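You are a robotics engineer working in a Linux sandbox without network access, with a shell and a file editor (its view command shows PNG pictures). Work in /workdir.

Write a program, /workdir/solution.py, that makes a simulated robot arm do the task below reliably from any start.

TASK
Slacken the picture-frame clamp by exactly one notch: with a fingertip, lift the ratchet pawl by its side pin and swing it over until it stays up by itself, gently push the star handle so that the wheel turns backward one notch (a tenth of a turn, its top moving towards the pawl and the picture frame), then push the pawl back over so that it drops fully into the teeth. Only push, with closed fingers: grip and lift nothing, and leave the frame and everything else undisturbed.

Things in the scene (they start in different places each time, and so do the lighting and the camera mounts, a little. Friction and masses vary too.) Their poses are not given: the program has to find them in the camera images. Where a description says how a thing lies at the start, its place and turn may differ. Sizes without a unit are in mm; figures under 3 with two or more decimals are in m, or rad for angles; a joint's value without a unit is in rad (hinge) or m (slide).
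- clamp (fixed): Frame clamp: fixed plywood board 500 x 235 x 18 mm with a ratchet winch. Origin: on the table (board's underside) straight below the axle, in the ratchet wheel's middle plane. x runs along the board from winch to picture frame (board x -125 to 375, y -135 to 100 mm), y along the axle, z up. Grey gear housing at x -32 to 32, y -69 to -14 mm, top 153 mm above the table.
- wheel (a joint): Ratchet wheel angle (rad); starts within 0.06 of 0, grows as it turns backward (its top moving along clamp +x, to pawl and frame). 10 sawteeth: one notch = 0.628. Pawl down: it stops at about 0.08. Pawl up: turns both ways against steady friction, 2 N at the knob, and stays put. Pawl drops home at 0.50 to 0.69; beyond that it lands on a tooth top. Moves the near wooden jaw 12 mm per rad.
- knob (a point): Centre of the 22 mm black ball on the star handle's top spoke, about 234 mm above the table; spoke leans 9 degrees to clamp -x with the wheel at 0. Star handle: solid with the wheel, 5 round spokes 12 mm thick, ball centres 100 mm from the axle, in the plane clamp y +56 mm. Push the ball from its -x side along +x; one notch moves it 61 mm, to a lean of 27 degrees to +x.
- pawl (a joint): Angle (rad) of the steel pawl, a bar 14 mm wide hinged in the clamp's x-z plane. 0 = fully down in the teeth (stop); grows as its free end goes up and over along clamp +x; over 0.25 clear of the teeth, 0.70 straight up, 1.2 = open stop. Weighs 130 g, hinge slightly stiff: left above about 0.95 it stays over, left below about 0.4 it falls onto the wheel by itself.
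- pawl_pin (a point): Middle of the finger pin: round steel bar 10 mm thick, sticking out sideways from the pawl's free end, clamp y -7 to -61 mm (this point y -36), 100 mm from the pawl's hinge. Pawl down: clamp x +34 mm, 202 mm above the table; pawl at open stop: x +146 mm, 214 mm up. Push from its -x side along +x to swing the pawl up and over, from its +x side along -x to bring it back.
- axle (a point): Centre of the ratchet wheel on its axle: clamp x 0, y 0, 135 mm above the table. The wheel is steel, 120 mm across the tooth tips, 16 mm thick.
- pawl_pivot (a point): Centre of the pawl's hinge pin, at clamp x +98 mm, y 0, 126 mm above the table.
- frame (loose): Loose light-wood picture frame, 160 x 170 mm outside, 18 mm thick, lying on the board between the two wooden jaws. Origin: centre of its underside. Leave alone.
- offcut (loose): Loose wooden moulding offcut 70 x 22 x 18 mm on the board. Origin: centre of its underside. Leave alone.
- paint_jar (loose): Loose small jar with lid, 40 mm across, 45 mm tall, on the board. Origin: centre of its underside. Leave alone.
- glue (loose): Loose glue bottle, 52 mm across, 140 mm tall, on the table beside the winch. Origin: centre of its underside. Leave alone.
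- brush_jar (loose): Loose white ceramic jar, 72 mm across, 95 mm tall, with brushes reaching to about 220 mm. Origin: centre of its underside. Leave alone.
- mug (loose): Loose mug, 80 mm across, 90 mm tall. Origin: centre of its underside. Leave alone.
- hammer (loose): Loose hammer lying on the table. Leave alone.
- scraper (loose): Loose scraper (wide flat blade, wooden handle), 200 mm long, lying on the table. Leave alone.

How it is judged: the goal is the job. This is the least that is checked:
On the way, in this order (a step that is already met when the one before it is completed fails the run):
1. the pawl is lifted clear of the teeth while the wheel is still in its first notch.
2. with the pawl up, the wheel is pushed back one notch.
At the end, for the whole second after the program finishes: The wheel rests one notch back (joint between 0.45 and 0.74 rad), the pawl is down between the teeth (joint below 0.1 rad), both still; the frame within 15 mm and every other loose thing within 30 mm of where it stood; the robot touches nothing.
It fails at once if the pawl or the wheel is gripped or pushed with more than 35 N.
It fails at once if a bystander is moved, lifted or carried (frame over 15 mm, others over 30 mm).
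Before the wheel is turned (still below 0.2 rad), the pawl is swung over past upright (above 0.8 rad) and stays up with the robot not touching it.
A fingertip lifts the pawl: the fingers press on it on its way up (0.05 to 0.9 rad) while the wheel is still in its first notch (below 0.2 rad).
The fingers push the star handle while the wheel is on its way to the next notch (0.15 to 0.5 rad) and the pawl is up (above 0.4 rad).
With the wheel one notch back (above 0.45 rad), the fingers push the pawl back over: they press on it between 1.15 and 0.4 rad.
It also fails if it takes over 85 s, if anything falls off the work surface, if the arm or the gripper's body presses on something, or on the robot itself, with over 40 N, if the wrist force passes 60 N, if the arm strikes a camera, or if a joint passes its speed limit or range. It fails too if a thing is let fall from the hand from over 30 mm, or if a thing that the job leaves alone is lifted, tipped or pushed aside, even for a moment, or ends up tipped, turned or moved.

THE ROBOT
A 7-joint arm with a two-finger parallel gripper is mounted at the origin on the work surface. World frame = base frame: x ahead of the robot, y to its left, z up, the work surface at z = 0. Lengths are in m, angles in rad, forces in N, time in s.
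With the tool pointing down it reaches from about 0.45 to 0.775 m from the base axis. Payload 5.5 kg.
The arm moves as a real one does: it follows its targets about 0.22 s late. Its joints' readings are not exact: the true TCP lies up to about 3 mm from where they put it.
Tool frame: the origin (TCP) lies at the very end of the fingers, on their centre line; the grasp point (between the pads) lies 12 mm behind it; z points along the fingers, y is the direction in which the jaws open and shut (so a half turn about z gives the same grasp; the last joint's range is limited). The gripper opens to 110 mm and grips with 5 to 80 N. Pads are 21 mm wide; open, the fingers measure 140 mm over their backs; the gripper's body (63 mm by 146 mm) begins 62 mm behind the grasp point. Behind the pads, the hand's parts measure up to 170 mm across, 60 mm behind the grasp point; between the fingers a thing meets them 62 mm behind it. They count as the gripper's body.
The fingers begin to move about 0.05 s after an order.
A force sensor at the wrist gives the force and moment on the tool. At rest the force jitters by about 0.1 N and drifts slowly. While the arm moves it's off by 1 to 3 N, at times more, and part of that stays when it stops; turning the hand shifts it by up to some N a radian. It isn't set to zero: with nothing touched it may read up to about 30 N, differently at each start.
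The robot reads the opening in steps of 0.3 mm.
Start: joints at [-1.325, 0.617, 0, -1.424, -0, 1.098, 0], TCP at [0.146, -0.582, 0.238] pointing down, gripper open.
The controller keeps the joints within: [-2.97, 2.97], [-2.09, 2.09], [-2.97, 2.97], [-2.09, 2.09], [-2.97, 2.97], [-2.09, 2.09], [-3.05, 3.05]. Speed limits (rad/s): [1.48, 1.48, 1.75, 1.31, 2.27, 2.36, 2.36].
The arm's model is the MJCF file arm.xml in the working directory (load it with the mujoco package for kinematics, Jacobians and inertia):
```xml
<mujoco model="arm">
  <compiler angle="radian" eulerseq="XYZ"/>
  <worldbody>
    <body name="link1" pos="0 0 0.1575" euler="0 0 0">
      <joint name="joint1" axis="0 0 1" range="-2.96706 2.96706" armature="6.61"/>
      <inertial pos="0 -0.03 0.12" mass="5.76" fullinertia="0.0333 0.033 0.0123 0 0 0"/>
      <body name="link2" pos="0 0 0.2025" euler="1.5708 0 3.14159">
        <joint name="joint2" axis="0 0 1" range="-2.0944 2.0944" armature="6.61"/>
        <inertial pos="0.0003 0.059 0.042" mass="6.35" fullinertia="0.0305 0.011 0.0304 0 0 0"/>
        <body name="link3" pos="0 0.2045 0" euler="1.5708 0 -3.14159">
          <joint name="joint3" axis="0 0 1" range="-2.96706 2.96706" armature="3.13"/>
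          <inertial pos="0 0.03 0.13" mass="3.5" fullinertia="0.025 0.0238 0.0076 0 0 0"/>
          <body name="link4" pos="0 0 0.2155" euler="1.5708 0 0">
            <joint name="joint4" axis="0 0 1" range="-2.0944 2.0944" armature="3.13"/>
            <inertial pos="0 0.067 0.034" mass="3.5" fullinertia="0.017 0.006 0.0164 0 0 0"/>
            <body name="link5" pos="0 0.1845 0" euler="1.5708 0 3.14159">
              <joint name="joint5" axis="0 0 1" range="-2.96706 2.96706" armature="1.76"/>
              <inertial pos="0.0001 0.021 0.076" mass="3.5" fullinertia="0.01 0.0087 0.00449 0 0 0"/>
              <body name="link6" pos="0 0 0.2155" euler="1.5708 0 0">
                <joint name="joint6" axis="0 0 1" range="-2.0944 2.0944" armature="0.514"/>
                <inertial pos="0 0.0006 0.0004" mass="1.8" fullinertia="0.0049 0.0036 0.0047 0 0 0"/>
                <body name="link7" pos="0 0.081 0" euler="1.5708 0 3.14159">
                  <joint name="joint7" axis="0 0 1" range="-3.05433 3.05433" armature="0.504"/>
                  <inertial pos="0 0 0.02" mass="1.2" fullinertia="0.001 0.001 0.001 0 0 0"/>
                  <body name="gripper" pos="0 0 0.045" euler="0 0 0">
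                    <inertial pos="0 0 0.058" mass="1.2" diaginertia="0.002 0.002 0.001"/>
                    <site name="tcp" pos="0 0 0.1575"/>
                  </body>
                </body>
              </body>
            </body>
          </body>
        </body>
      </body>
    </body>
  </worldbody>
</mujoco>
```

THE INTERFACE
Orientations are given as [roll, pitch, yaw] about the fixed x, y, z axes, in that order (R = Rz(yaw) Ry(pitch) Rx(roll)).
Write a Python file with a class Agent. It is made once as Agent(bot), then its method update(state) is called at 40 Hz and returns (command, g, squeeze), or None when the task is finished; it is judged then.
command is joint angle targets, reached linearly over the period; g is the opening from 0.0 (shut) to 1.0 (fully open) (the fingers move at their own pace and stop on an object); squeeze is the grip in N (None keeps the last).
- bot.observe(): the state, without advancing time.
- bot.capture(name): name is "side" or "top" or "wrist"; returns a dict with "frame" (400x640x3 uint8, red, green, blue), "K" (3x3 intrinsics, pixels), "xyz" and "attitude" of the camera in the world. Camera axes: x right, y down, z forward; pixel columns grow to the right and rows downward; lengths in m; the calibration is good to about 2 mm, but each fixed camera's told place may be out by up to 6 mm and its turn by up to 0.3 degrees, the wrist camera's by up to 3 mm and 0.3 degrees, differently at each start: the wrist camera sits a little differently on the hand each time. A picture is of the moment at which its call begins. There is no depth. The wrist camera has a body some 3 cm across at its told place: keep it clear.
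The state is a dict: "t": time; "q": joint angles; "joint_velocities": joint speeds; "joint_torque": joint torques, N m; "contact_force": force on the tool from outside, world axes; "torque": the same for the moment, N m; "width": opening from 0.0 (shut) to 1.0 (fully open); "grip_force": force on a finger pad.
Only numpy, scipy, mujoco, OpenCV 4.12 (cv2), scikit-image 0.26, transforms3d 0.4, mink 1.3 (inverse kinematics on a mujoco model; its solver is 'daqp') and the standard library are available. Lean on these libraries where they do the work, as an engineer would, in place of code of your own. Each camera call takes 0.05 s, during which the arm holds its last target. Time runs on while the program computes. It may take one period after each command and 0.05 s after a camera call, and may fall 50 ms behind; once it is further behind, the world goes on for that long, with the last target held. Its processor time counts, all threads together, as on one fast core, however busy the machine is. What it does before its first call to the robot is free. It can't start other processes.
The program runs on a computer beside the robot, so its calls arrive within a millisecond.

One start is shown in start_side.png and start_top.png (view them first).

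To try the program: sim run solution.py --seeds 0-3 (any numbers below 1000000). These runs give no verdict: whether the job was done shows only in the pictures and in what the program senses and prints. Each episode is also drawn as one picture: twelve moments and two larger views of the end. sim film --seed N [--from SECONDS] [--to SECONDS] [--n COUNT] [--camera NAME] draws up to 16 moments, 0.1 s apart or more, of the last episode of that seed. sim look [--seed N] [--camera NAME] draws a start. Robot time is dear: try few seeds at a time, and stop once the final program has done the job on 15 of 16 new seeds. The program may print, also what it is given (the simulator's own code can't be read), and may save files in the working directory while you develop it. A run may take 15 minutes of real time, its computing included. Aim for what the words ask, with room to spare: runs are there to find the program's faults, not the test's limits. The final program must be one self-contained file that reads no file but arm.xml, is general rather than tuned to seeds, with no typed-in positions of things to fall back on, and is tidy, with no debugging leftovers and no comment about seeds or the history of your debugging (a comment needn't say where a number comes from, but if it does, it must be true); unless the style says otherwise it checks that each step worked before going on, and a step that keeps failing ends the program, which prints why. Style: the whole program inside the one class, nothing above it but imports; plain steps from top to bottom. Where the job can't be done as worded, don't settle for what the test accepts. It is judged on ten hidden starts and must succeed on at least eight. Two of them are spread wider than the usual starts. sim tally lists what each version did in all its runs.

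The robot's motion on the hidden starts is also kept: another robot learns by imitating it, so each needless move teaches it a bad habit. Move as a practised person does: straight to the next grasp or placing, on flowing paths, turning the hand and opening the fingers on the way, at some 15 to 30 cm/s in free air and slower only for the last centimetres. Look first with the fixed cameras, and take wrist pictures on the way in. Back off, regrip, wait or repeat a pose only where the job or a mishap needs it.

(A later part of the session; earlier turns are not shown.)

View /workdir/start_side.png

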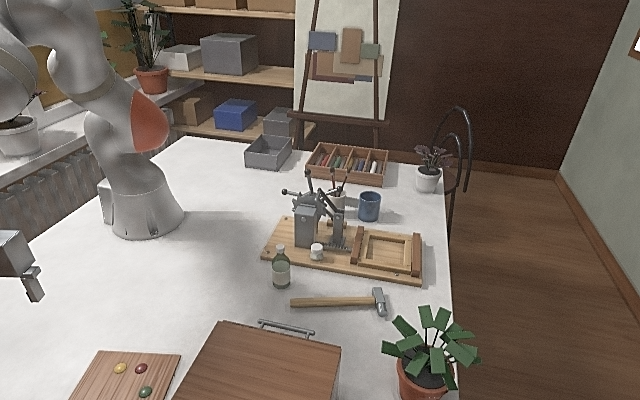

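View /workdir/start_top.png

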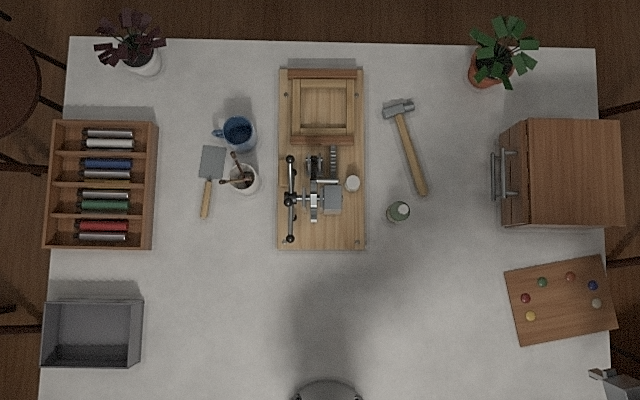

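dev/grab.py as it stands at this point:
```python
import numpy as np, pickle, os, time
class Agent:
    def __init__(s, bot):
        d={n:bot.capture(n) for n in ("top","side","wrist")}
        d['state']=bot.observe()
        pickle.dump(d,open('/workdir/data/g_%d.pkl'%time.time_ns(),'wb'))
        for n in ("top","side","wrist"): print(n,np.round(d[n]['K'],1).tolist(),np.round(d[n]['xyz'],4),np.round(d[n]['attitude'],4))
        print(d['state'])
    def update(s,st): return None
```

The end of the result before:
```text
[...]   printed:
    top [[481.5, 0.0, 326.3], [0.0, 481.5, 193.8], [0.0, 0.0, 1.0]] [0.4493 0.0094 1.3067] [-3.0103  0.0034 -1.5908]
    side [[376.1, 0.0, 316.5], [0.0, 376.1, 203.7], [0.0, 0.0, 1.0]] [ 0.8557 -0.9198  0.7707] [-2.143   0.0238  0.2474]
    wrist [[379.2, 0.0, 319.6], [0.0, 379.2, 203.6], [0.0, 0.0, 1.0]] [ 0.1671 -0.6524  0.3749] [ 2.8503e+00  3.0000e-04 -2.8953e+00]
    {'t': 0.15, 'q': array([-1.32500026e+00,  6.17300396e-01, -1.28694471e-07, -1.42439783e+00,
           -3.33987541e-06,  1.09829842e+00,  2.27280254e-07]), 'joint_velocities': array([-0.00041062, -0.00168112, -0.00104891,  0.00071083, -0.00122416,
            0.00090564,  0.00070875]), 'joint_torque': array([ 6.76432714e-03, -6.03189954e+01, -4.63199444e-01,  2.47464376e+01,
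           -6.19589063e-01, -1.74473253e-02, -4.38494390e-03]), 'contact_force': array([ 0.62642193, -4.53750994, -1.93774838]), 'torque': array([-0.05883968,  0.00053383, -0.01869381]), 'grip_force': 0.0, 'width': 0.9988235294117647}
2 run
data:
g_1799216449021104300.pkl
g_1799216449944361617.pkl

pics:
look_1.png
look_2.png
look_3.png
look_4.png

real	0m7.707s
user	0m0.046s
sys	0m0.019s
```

```bash
cd /workdir; sim run dev/grab.py --seeds 2-15 >/dev/null; cat > dev/v.py <<'E'
import pickle,glob,cv2,numpy as np
fs=sorted(glob.glob('data/g_*.pkl'))
T=[cv2.resize(pickle.load(open(f,'rb'))['top']['frame'][20:320,170:470,::-1],None,fx=1.5,fy=1.5,interpolation=cv2.INTER_CUBIC) for f in fs]
cv2.imwrite('pics/tops.png',np.vstack([np.hstack(T[i:i+4]) for i in range(0,16,4)]))
d=pickle.load(open(fs[0],'rb'))
a=cv2.resize(d['top']['frame'][120:260,250:390,::-1],None,fx=6,fy=6,interpolation=cv2.INTER_CUBIC)
b=cv2.resize(d['side']['frame'][150:290,250:390,::-1],None,fx=6,fy=6,interpolation=cv2.INTER_CUBIC)
cv2.imwrite('pics/zoom.png',np.hstack([a,b]))
E
python dev/v.py
```

View /workdir/pics/tops.png

View /workdir/pics/zoom.png

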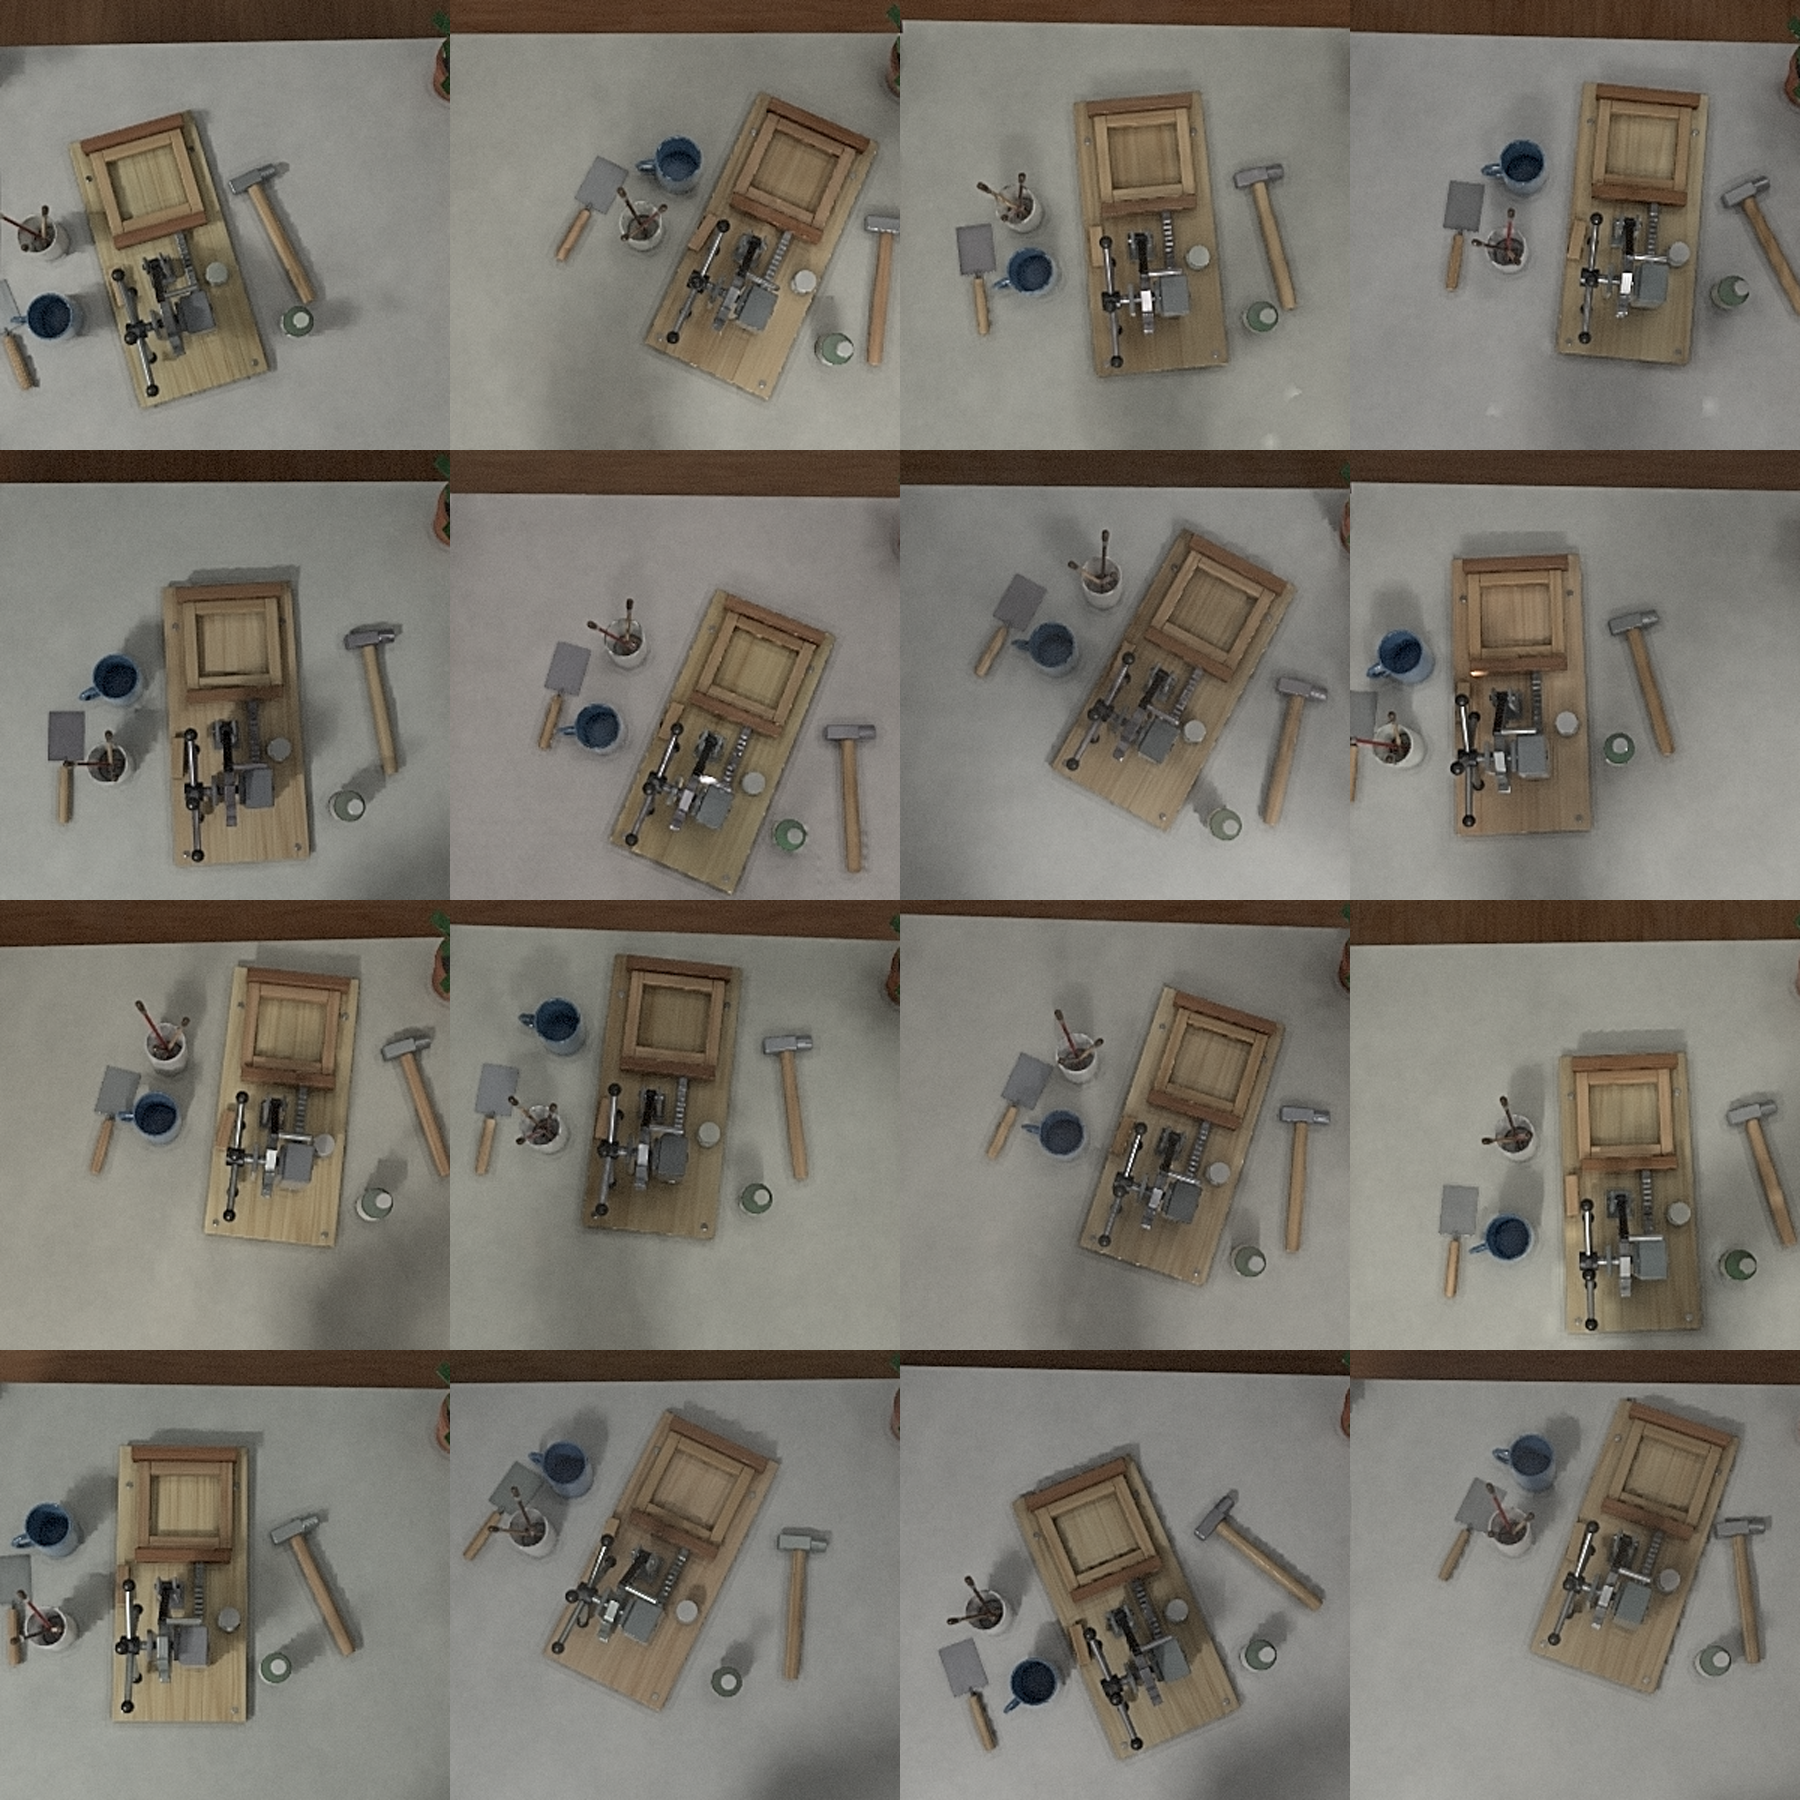

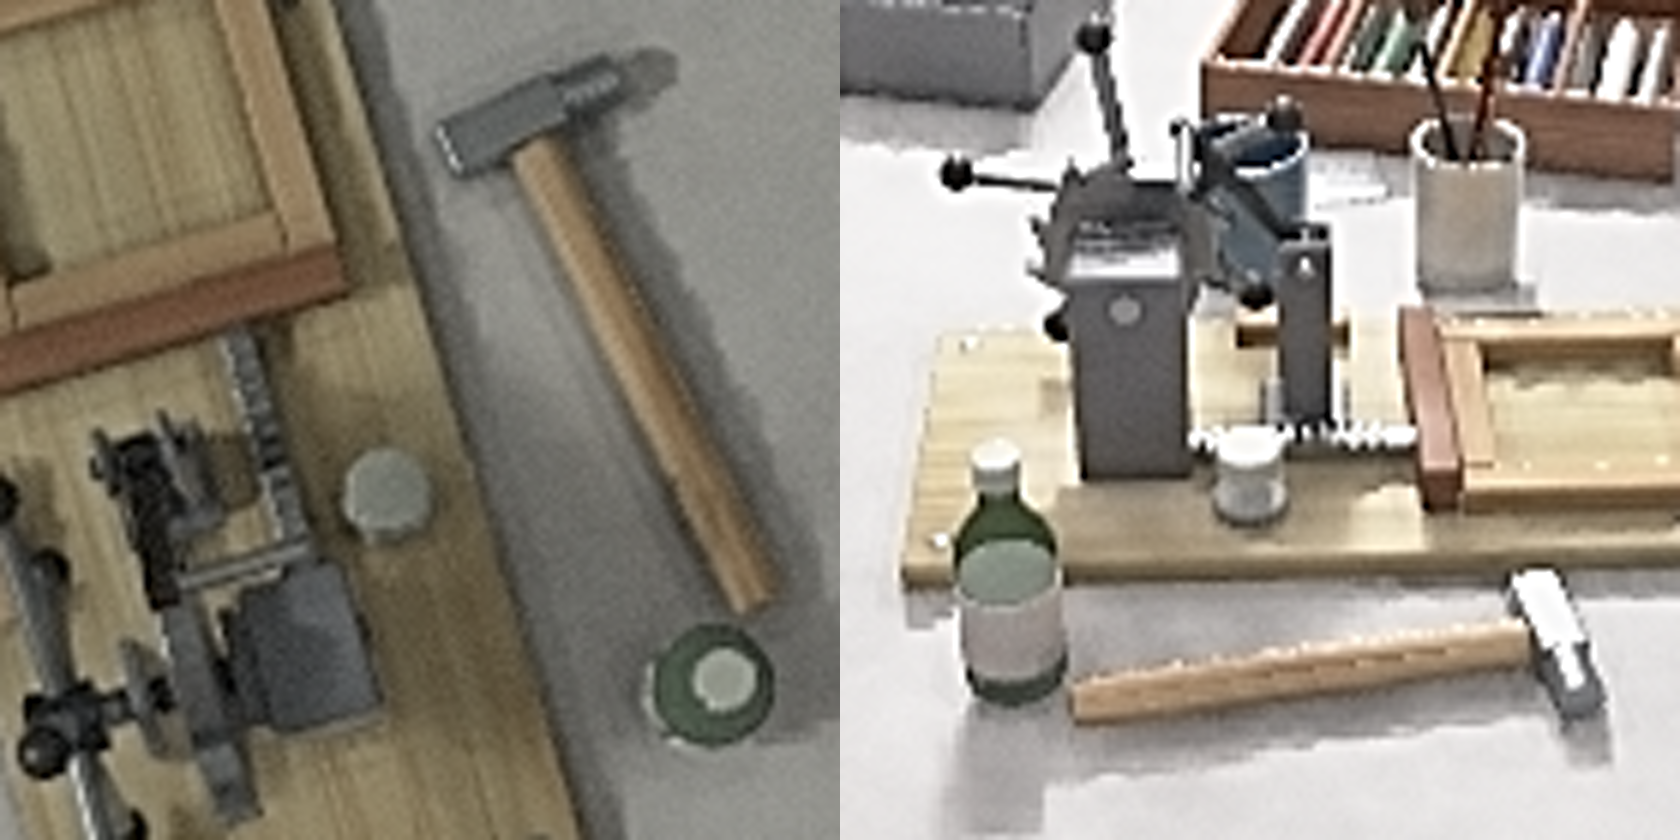

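```bash
cd /workdir; cat > dev/top.py <<'E'
import pickle,glob,cv2,numpy as np,time
from scipy.spatial.transform import Rotation as Rot
from scipy.optimize import minimize
from scipy.ndimage import map_coordinates
def project(shot,p):
    c=(np.asarray(p)-shot['xyz'])@Rot.from_euler('xyz',shot['attitude']).as_matrix()
    u=c@np.asarray(shot['K']).T
    return u[...,:2]/u[...,2:]
def sample(img,uv):
    return map_coordinates(img,[uv[...,1],uv[...,0]],order=1,mode='nearest')
def world(pose,p):
    return Rot.from_euler('z',pose[3]).apply(np.reshape(p,(-1,3))).reshape(np.shape(p))+pose[:3]
def find(shot):
    rgb=cv2.GaussianBlur(shot['frame'].astype(np.float32),(0,0),0.8)
    warm=(rgb[...,0]-rgb[...,2])/(rgb[...,0]+rgb[...,2]+1)
    wood=np.clip((warm-0.08)/0.10,0,1)
    cell=0.006
    gx,gy=np.meshgrid(np.arange(0.1,1.3,cell),np.arange(-0.6,0.6,cell))
    plan=sample(wood,project(shot,np.dstack([gx,gy,np.full_like(gx,0.018)])))
    n=len(plan); best=[]
    for deg in range(-90,90,3):
        M=cv2.getRotationMatrix2D((n/2,n/2),deg,1)
        t=cv2.warpAffine(plan,M,(n,n),borderValue=1)
        size=(round(.5/cell),round(.235/cell))
        inner=cv2.boxFilter(t,-1,size,normalize=False)
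        outer=cv2.boxFilter(t,-1,(size[0]+8,size[1]+8),normalize=False)
        sc=inner/np.prod(size)-(outer-inner)/((size[0]+8)*(size[1]+8)-np.prod(size))
        _,s,_,at=cv2.minMaxLoc(sc)
        c=cv2.invertAffineTransform(M)@[*at,1]
        best.append((s,0.1+c[0]*cell,-0.6+c[1]*cell,np.radians(deg)))
    s,x,y,yaw=max(best)
    poses=[np.r_[world([x,y,0,a],[-.125,.0175,0]),a] for a in (yaw,yaw+np.pi)]
    hous=np.array([[a,b,.153] for a in(-.02,0,.02) for b in (-.055,-.04,-.025)])
    pose=min(poses,key=lambda p:sample(wood,project(shot,world(p,hous))).mean())
    xs=np.linspace(-.115,.365,60);ys=np.linspace(-.125,.09,40)
    edge=np.array([[x,.1,.018] for x in xs]+[[x,-.135,.018] for x in xs]+[[-.125,y,.018] for y in ys])
    out=np.array([[0,1,0]]*60+[[0,-1,0]]*60+[[-1,0,0]]*40)*.003
    def cost(d):
        p=pose+[d[0],d[1],0,d[2]*4]
        a,b=sample(warm,project(shot,world(p,np.array([edge-out,edge+out]))))
        return (b-a).mean()
    r=minimize(cost,np.zeros(3),method='Nelder-Mead',options=dict(initial_simplex=np.vstack([np.zeros(3),.004*np.eye(3)]),xatol=2e-4,fatol=1e-3))
    d=r.x
    return pose+[d[0],d[1],0,d[2]*4],s,r.fun
def balls(phi):
    a=phi-np.radians(9)+np.arange(5)*2*np.pi/5
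    return np.c_[.1*np.sin(a),np.full(5,.056),.135+.1*np.cos(a)]
if __name__=='__main__':
  T=[]
  for f in sorted(glob.glob('data/g_*.pkl')):
    d=pickle.load(open(f,'rb')); t=time.process_time()
    pose,s,c=find(d['top']); print(np.round(pose,3),round(s,2),round(c,3),round(time.process_time()-t,3))
    im=cv2.resize(d['top']['frame'][...,::-1],None,fx=2,fy=2,interpolation=cv2.INTER_CUBIC)
    P=project(d['top'],world(pose,np.vstack([[[-.125,-.135,.018],[.375,-.135,.018],[.375,.1,.018],[-.125,.1,.018]],balls(0),[[.034,-.007,.202],[.034,-.061,.202]]])))*2+.5
    cv2.polylines(im,[np.round(P[:4]).astype(np.int32)],True,(0,0,255))
    for p in P[4:]: cv2.circle(im,np.round(p).astype(int),2,(0,255,0),-1)
    c=P[:4].mean(0).astype(int); T.append(cv2.getRectSubPix(im,(400,450),(float(c[0]),float(c[1]))))
  cv2.imwrite('pics/tops.png',np.vstack([np.hstack(T[i:i+4]) for i in range(0,16,4)]))
E
python dev/top.py
```

View /workdir/pics/tops.png

```text
[0.508 0.114 0.    0.268] 0.7 -0.064 0.124
[ 0.549 -0.073  0.    -0.435] 0.72 -0.055 0.112
[ 0.526 -0.     0.     0.112] 0.74 -0.063 0.087
[ 0.576 -0.067  0.    -0.08 ] 0.68 -0.066 0.091
[0.47  0.007 0.    0.044] 0.71 -0.06 0.092
[ 0.467  0.007  0.    -0.383] 0.73 -0.061 0.088
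[ 0.585 -0.004  0.    -0.489] 0.68 -0.061 0.101
[0.524 0.146 0.    0.074] 0.71 -0.065 0.089
[ 0.617 -0.058  0.    -0.136] 0.69 -0.047 0.111
[ 0.613  0.055  0.    -0.084] 0.72 -0.071 0.116
[ 0.529 -0.039  0.    -0.287] 0.67 -0.047 0.117
[ 0.439 -0.045  0.     0.027] 0.71 -0.058 0.083
[ 0.548  0.108  0.    -0.005] 0.71 -0.058 0.097
[ 0.608  0.12   0.    -0.461] 0.64 -0.059 0.091
[ 0.487 -0.019  0.     0.424] 0.65 -0.059 0.09
[ 0.62  -0.015  0.    -0.325] 0.67 -0.059 0.105
```

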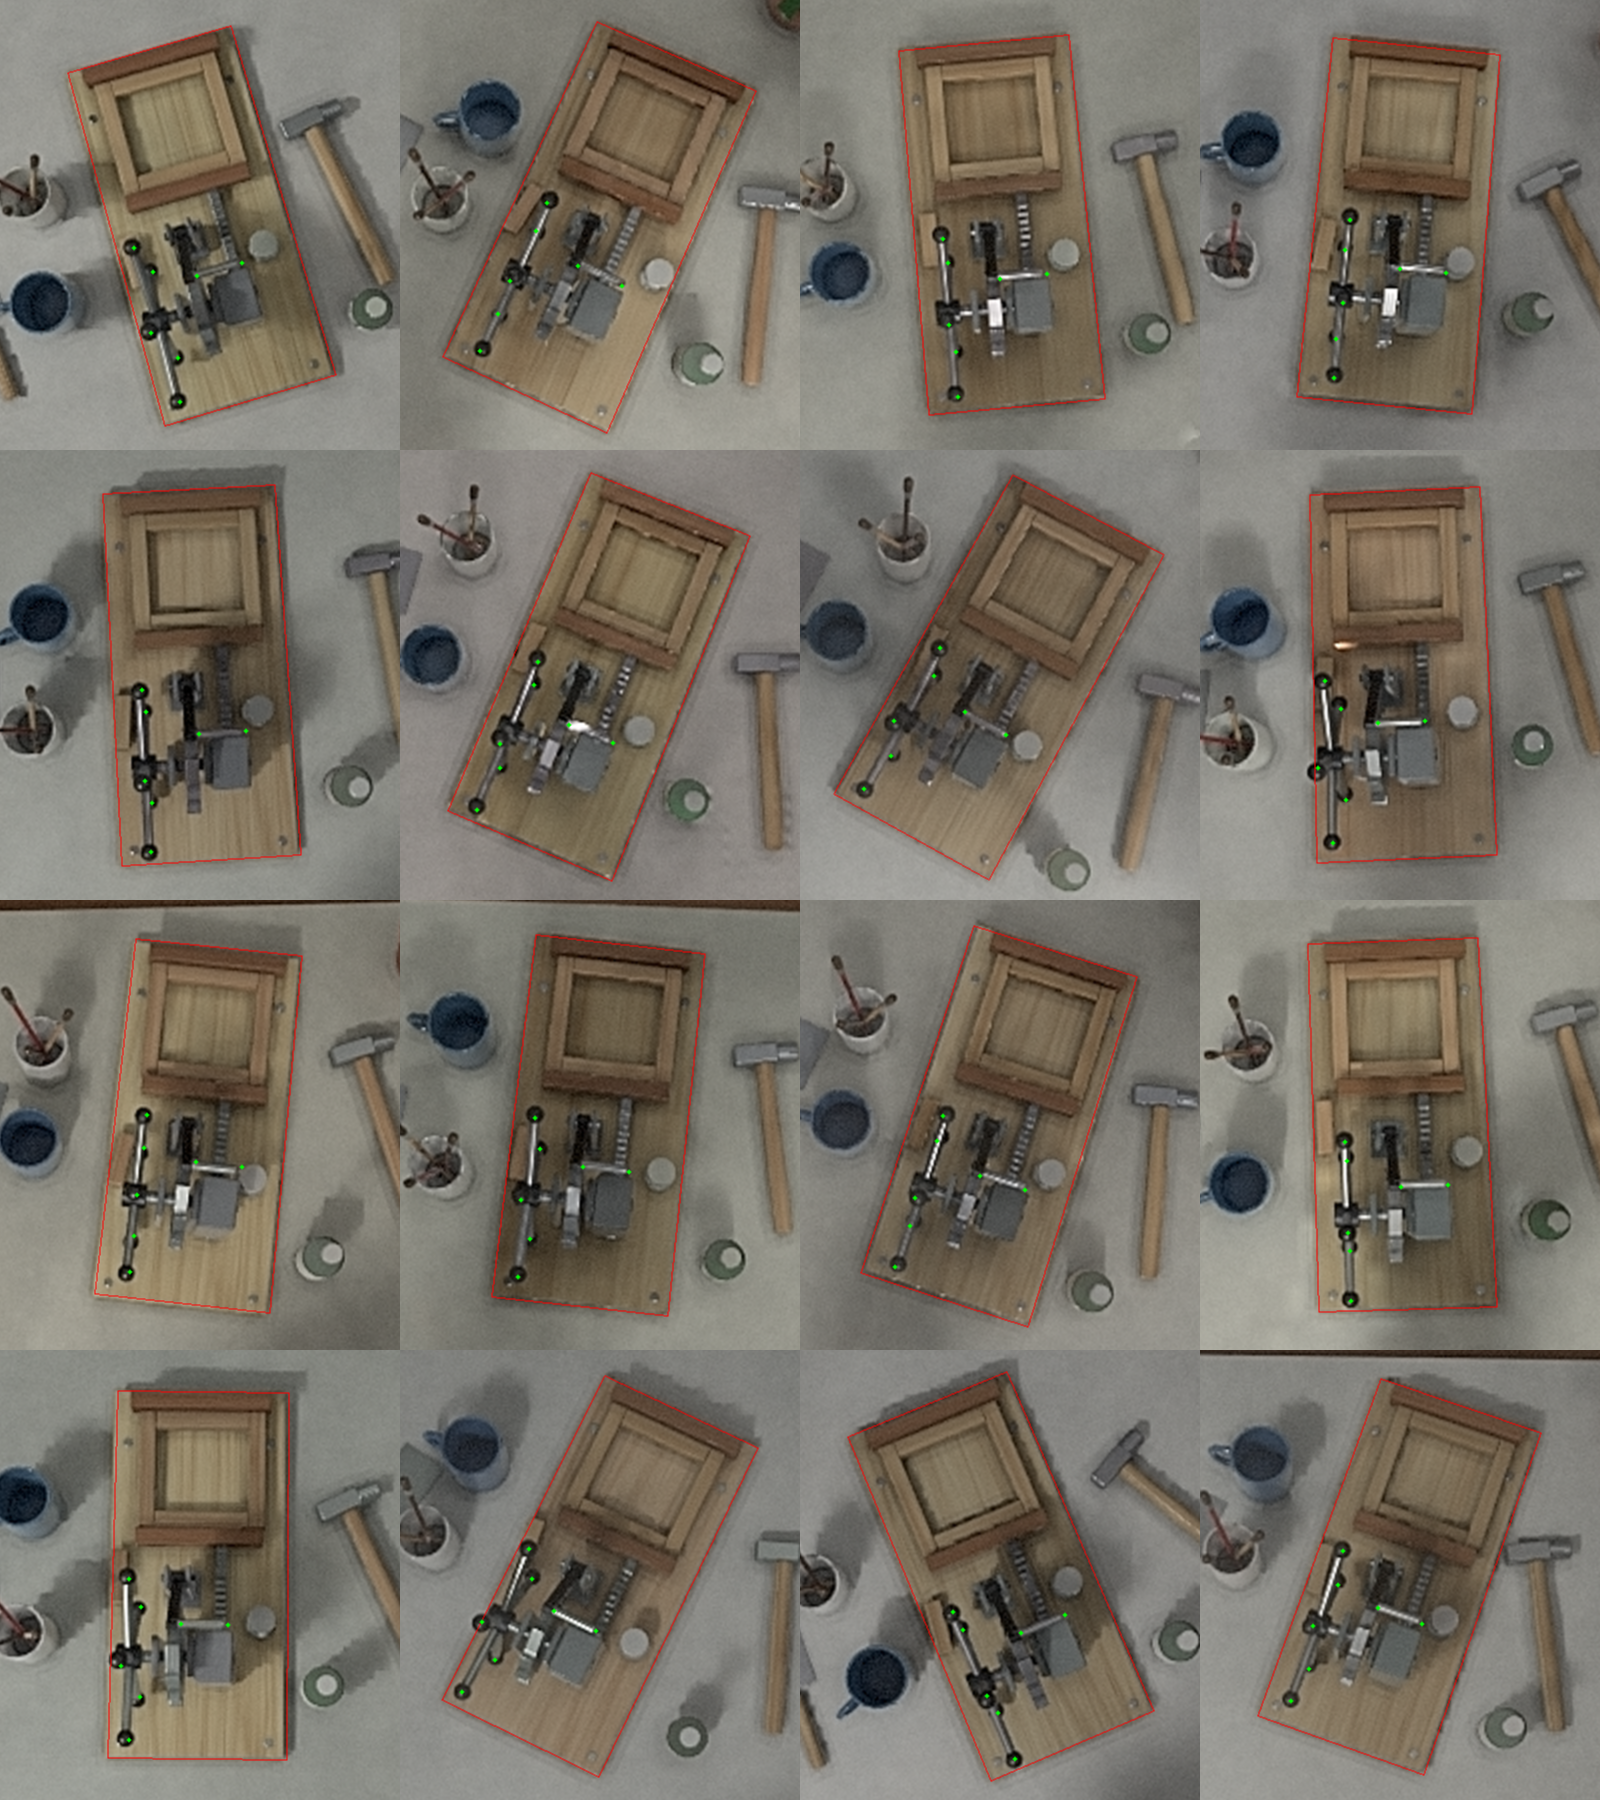

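```bash
cd /workdir; cat > dev/approach.py <<'E'
import numpy as np, pickle, time, cv2, mujoco, mink
from scipy.spatial.transform import Rotation as Rot
from scipy.optimize import minimize
from scipy.ndimage import map_coordinates
from scipy.interpolate import BPoly
E
sed -n '/^def project/,/^if __name__/p' dev/top.py | head -n -1 >> dev/approach.py; cat >> dev/approach.py <<'E'
class Agent:
    def __init__(s,bot):
        s.bot=bot; s.model=mujoco.MjModel.from_xml_path('arm.xml'); s.cfg=mink.Configuration(s.model)
        s.task=mink.FrameTask('tcp','site',1.0,0.3); s.post=mink.PostureTask(s.model,[0,0,0.02,0,0,0,0]); s.post.set_target(np.zeros(7))
        s.log=[]; s.shots=[]; s.g=s.job()
    def update(s,st):
        s.st=st
        c=next(s.g,None)
        if c is None: pickle.dump((s.pose,s.log,s.shots),open('/workdir/data/a_%d.pkl'%time.time_ns(),'wb'))
        else: s.log.append((st,c[0]))
        return c
    def ik(s,p,yaw):
        R=Rot.from_euler('z',yaw)*Rot.from_euler('y',np.pi)
        s.task.set_target(mink.SE3.from_rotation_and_translation(mink.SO3.from_matrix(R.as_matrix()),p))
        for _ in range(3): s.cfg.integrate_inplace(mink.solve_ik(s.cfg,[s.task,s.post],1.0,'daqp',1e-6),1.0)
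        return s.cfg.q.copy()
    def job(s):
        s.pose=find(s.bot.capture('top'))[0]
        s.cfg.update(s.st['q']); T=s.cfg.get_transform_frame_to_world('tcp','site'); p0=T.translation(); R=T.rotation().as_matrix()
        y0=np.arctan2(-R[1,0],-R[0,0]); y1=s.pose[3]-np.pi/2; print(R,y0,y1)
        yield s.cfg.q.copy(),0.0,10
        W=lambda *p: world(s.pose,np.array(p))
        B=BPoly(np.array([p0,p0+[.1,.15,.12],W(-.02,-.09,.45),W(-.01,-.036,.42),W(-.01,-.036,.2)])[:,None],[0,1])
        t0=s.st['t']; nxt=1.6
        while s.st['t']-t0<4.6:
            u=min((s.st['t']-t0)/4,1); u=u*u*(3-2*u)
            if s.st['t']-t0>nxt:
                s.shots.append((s.st,s.bot.capture('wrist'))); nxt+=0.35
            yield s.ik(B(u),y0+(y1-y0)*min(1,u*1.5)),0.0,10
E
sim run dev/approach.py --seeds 0-1; cat > dev/va.py <<'E'
import pickle,glob,cv2,numpy as np,sys,mujoco
sys.path.insert(0,'dev');from top import *
f=sorted(glob.glob('data/a_*.pkl'))[int(sys.argv[1])]
pose,log,shots=pickle.load(open(f,'rb'));T=[]
for st,sh in shots[:9]:
    im=sh['frame'][...,::-1].copy()
    for p in project(sh,world(pose,np.vstack([balls(0),[[.034,-.007,.202],[.034,-.061,.202]]]))): cv2.circle(im,np.round(p).astype(int),2,(0,255,0),-1)
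    cv2.putText(im,'%.2f z%.3f'%(st['t'],sh['xyz'][2]),(5,20),0,.6,(0,0,255));T.append(im)
while len(T)<9:T.append(T[-1]*0)
cv2.imwrite('pics/w.png',np.vstack([np.hstack(T[i:i+3]) for i in (0,3,6)]))
E
python dev/va.py 0; ls pics
```

View /workdir/pics/w.png

```text
seed 0: ran (6.16 s, 0.18 s of it while the program computed)
  peaks (forces smoothed over 0.04 s; joint_speed as a share of its limit): {'wrist_N': 3.33, 'joint_speed': 0.49}
  printed:
    [[-2.43326705e-01  9.69944308e-01  3.91473006e-04]
     [ 9.69943075e-01  2.43327020e-01 -1.54700528e-03]
     [-1.59576493e-03  3.27883408e-06 -9.99998727e-01]] -1.325001834687817 -2.0056814224003596
seed 1: ran (6.34 s, 0.37 s of it while the program computed)
  peaks (forces smoothed over 0.04 s; joint_speed as a share of its limit): {'wrist_N': 4.25, 'joint_speed': 0.7}
  printed:
    [[-2.43329150e-01  9.69943696e-01  3.89048900e-04]
     [ 9.69942472e-01  2.43329461e-01 -1.54070292e-03]
     [-1.58906214e-03  2.45712095e-06 -9.99998737e-01]] -1.3249993163290015 -1.3025309930525006
seed 0 drawn, picture: /workdir/pics/film_18_0.png
seed 1 drawn, picture: /workdir/pics/film_18_1.png
2 run
film_18_0.png
film_18_1.png
look_1.png
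look_2.png
look_3.png
look_4.png
tops.png
w.png
zoom.png
```

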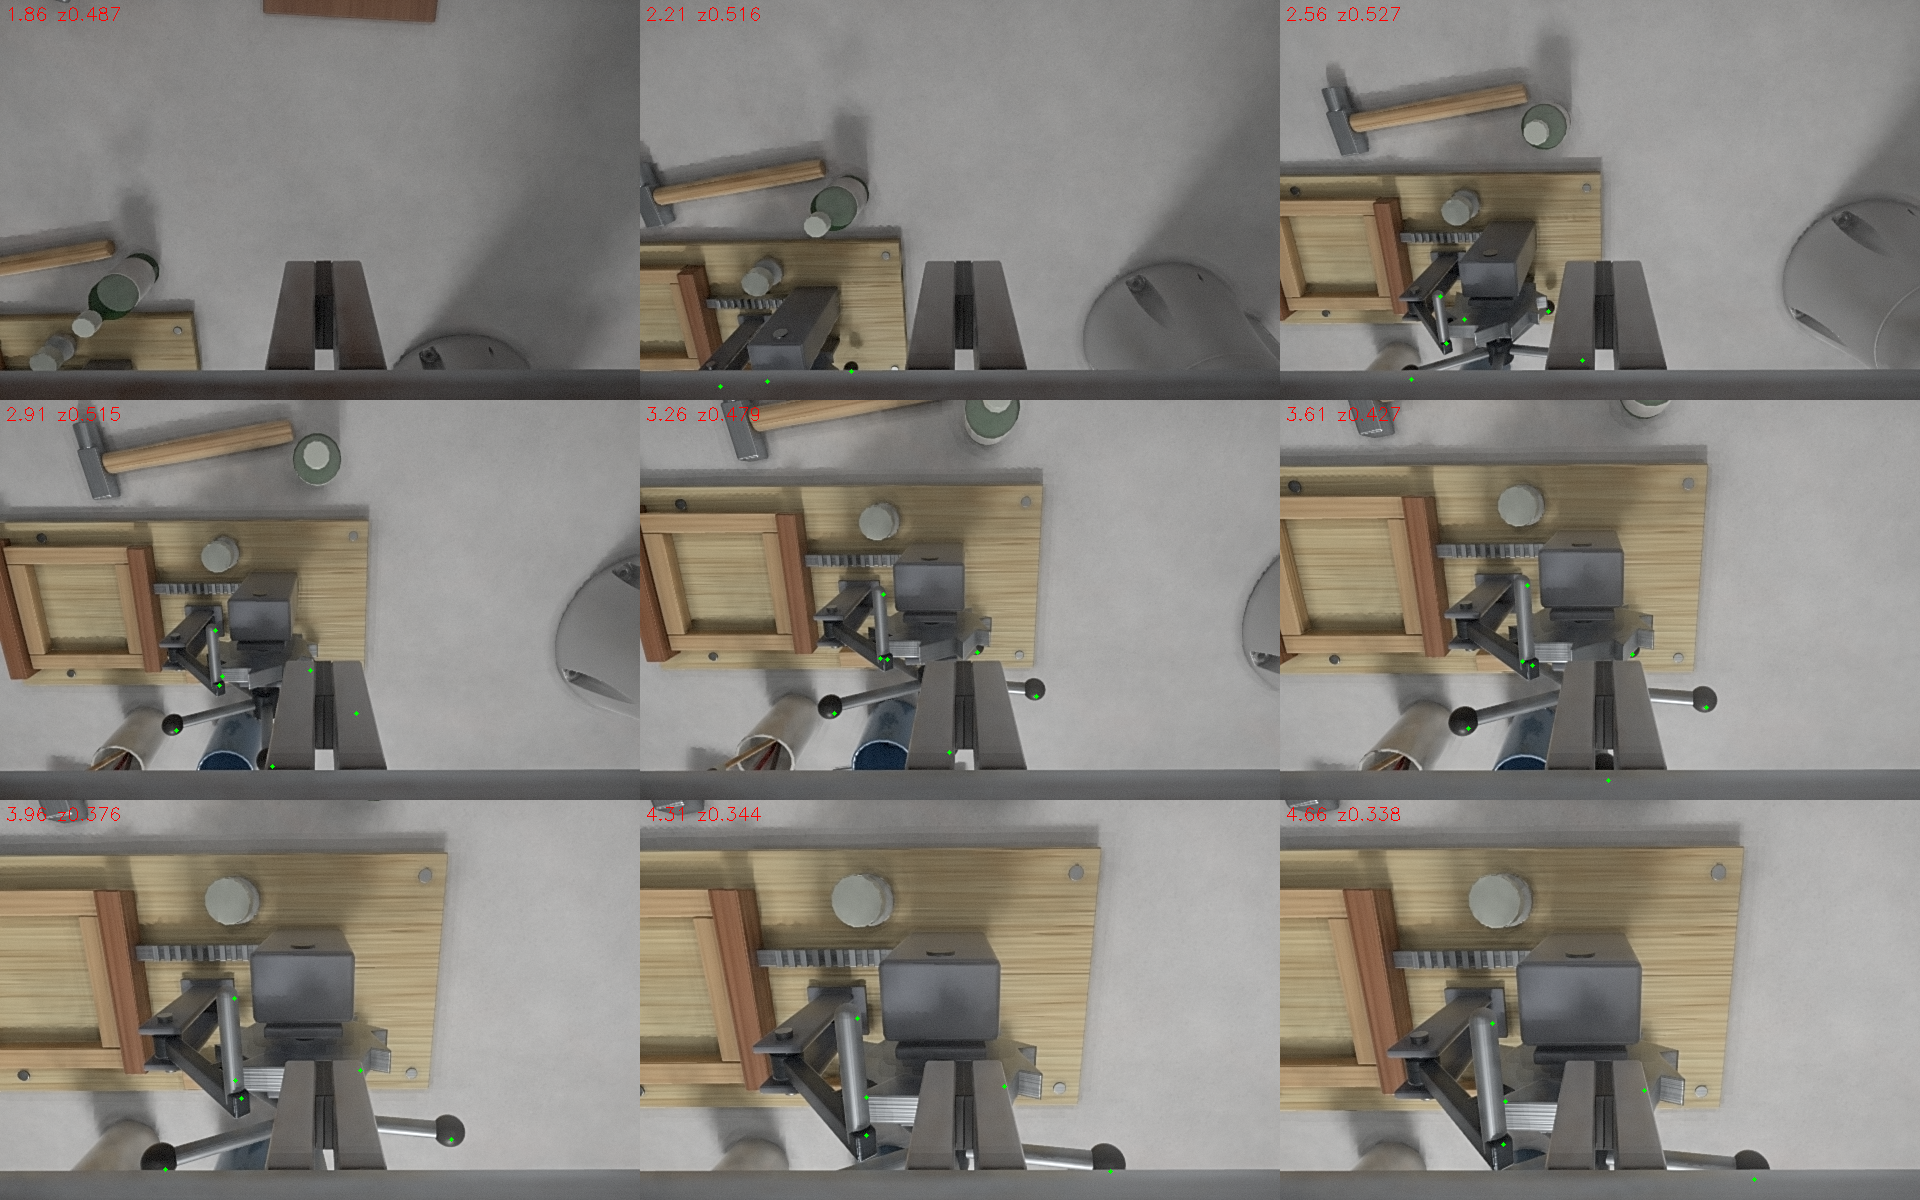

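```bash
cd /workdir; cat > dev/lag.py <<'E'
import pickle,glob,numpy as np,mujoco
m=mujoco.MjModel.from_xml_path('arm.xml');d=mujoco.MjData(m)
def fk(q): d.qpos[:]=q;mujoco.mj_kinematics(m,d);return d.site_xpos[0].copy()
pose,log,shots=pickle.load(open(sorted(glob.glob('data/a_*.pkl'))[0],'rb'))
t=np.array([s['t'] for s,c in log]);P=np.array([fk(s['q']) for s,c in log]);C=np.array([fk(c) for s,c in log])
for i in list(range(0,12))+list(range(55,95))+list(range(len(t)-30,len(t)-1,2)):
    print('%.3f cmdv %.3f v %.3f err %.4f'%(t[i],np.linalg.norm(C[i+1]-C[i])/(t[i+1]-t[i]),np.linalg.norm(P[i+1]-P[i])/(t[i+1]-t[i]),np.linalg.norm(C[i]-P[i])),np.round(log[i][0]['contact_force'],1),round(log[i][0]['width'],2))
st,sh=shots[-1]; fk(st['q']);R=d.site_xmat[0].reshape(3,3);print(R.T@(sh['xyz']-d.site_xpos[0]))
E
python dev/lag.py
```

View /workdir/pics/film_18_0.png

```text
0.000 cmdv 0.000 v 0.000 err 0.0000 [ 0.6 -4.5 -2. ] 1.0
0.233 cmdv 0.004 v 0.000 err 0.0000 [ 0.6 -4.6 -1.9] 1.0
0.258 cmdv 0.012 v 0.000 err 0.0001 [ 0.6 -4.5 -2. ] 1.0
0.283 cmdv 0.020 v 0.000 err 0.0004 [ 0.6 -4.5 -1.9] 0.97
0.308 cmdv 0.028 v 0.001 err 0.0009 [ 0.6 -4.4 -2. ] 0.92
0.333 cmdv 0.036 v 0.001 err 0.0016 [ 0.6 -4.5 -2. ] 0.85
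0.358 cmdv 0.044 v 0.002 err 0.0025 [ 0.7 -4.6 -2. ] 0.77
0.383 cmdv 0.052 v 0.003 err 0.0035 [ 0.6 -4.7 -2.1] 0.68
0.408 cmdv 0.059 v 0.005 err 0.0048 [ 0.5 -4.6 -2. ] 0.59
0.433 cmdv 0.067 v 0.009 err 0.0061 [ 0.4 -4.6 -2.2] 0.5
0.458 cmdv 0.075 v 0.013 err 0.0076 [ 0.2 -4.7 -2.1] 0.4
0.483 cmdv 0.083 v 0.018 err 0.0091 [ 0.6 -4.5 -2.1] 0.31
1.583 cmdv 0.423 v 0.376 err 0.0931 [ 0.1 -3.9 -3. ] 0.01
1.608 cmdv 0.426 v 0.382 err 0.0943 [-0.4 -2.9 -3. ] 0.01
1.633 cmdv 0.428 v 0.388 err 0.0954 [-0.3 -4.1 -2.7] 0.01
1.658 cmdv 0.430 v 0.393 err 0.0964 [-0.1 -3.6 -2.6] 0.01
1.683 cmdv 0.431 v 0.398 err 0.0973 [-0.  -4.7 -2. ] 0.01
1.708 cmdv 0.432 v 0.403 err 0.0981 [-0.2 -5.3 -2.5] 0.01
1.733 cmdv 0.433 v 0.407 err 0.0989 [ 0.2 -4.3 -2.4] 0.01
1.758 cmdv 0.432 v 0.411 err 0.0995 [-0.3 -5.  -1.9] 0.01
1.783 cmdv 0.432 v 0.415 err 0.1000 [-0.3 -4.2 -1.2] 0.01
1.808 cmdv 0.431 v 0.418 err 0.1004 [-0.  -3.7 -0.9] 0.01
1.833 cmdv 0.429 v 0.420 err 0.1008 [ 0.6 -4.2 -0.2] 0.01
1.858 cmdv 0.425 v 0.423 err 0.1010 [ 0.3 -4.   0.7] 0.01
1.933 cmdv 0.419 v 0.404 err 0.1011 [ 2.9 -2.5 -1.8] 0.01
1.958 cmdv 0.415 v 0.363 err 0.1015 [ 3.1 -0.8 -1.2] 0.01
1.983 cmdv 0.411 v 0.335 err 0.1028 [ 2.3 -1.7 -0.5] 0.01
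2.008 cmdv 0.407 v 0.360 err 0.1047 [-0.7 -6.3 -2.6] 0.01
2.033 cmdv 0.402 v 0.411 err 0.1059 [-2.8 -8.2 -2.8] 0.01
2.058 cmdv 0.397 v 0.442 err 0.1056 [-2.  -6.7 -2.3] 0.01
2.083 cmdv 0.391 v 0.453 err 0.1045 [ 1.2 -4.3 -1.9] 0.01
2.108 cmdv 0.386 v 0.453 err 0.1030 [ 0.4 -4.2 -1.7] 0.01
2.133 cmdv 0.379 v 0.449 err 0.1013 [-0.2 -2.5 -2.1] 0.01
2.158 cmdv 0.373 v 0.442 err 0.0996 [ 2.  -3.1 -2.4] 0.01
2.183 cmdv 0.366 v 0.434 err 0.0978 [ 2.1 -3.1 -1.9] 0.01
2.208 cmdv 0.352 v 0.418 err 0.0961 [ 2.2 -2.3 -2.1] 0.01
2.283 cmdv 0.337 v 0.386 err 0.0912 [ 2.8 -2.3 -0.5] 0.01
2.308 cmdv 0.330 v 0.345 err 0.0899 [ 4.  -0.9 -0.6] 0.01
2.333 cmdv 0.322 v 0.314 err 0.0895 [ 2.8 -1.4 -1.1] 0.01
2.358 cmdv 0.314 v 0.328 err 0.0897 [-0.5 -5.1 -1.4] 0.01
2.383 cmdv 0.306 v 0.363 err 0.0894 [-1.3 -7.1 -1.3] 0.01
2.408 cmdv 0.298 v 0.382 err 0.0879 [-0.1 -6.5 -1.3] 0.01
2.433 cmdv 0.290 v 0.386 err 0.0858 [ 0.1 -5.8 -1.5] 0.01
2.458 cmdv 0.282 v 0.381 err 0.0834 [ 0.9 -4.4 -1.6] 0.01
2.483 cmdv 0.274 v 0.373 err 0.0809 [ 1.9 -3.7 -1.8] 0.01
2.508 cmdv 0.266 v 0.362 err 0.0784 [ 1.1 -2.5 -0.9] 0.01
2.533 cmdv 0.259 v 0.351 err 0.0760 [ 0.8 -2.7 -1.3] 0.01
2.558 cmdv 0.244 v 0.329 err 0.0736 [ 1.4 -2.6 -2.4] 0.01
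2.633 cmdv 0.229 v 0.297 err 0.0671 [ 2.  -2.6 -1. ] 0.01
2.658 cmdv 0.223 v 0.264 err 0.0653 [ 2.7 -1.5 -0.8] 0.01
2.683 cmdv 0.216 v 0.238 err 0.0643 [ 2.  -2.4 -1.4] 0.01
2.708 cmdv 0.210 v 0.244 err 0.0637 [ 0.3 -5.3 -1.1] 0.01
3.933 cmdv 0.085 v 0.138 err 0.0287 [ 0.1 -4.  -3.6] 0.01
4.033 cmdv 0.058 v 0.111 err 0.0232 [ 0.7 -3.3 -3.2] 0.01
4.083 cmdv 0.043 v 0.089 err 0.0207 [ 0.8 -4.  -3.4] 0.01
4.133 cmdv 0.028 v 0.090 err 0.0183 [ 1.  -4.3 -1.3] 0.01
4.183 cmdv 0.012 v 0.086 err 0.0150 [ 0.7 -4.5 -2.3] 0.01
4.233 cmdv 0.000 v 0.072 err 0.0113 [ 1.1 -4.5 -3. ] 0.01
4.283 cmdv 0.000 v 0.057 err 0.0079 [ 0.6 -4.  -2.8] 0.01
4.383 cmdv 0.000 v 0.028 err 0.0033 [ 0.5 -3.9 -2.5] 0.01
4.433 cmdv 0.000 v 0.018 err 0.0021 [ 0.6 -4.6 -2.5] 0.01
4.483 cmdv 0.000 v 0.011 err 0.0013 [ 0.7 -4.5 -2.3] 0.01
4.533 cmdv 0.000 v 0.007 err 0.0008 [ 0.8 -4.5 -2.3] 0.01
4.583 cmdv 0.000 v 0.004 err 0.0005 [ 0.8 -4.5 -2.1] 0.01
4.633 cmdv 0.000 v 0.003 err 0.0003 [ 0.8 -4.4 -2.1] 0.01
4.733 cmdv 0.000 v 0.001 err 0.0001 [ 0.6 -4.4 -2. ] 0.01
4.783 cmdv 0.000 v 0.001 err 0.0001 [ 0.7 -4.3 -2.1] 0.01
[-0.07367006  0.00334926 -0.13728912]
```

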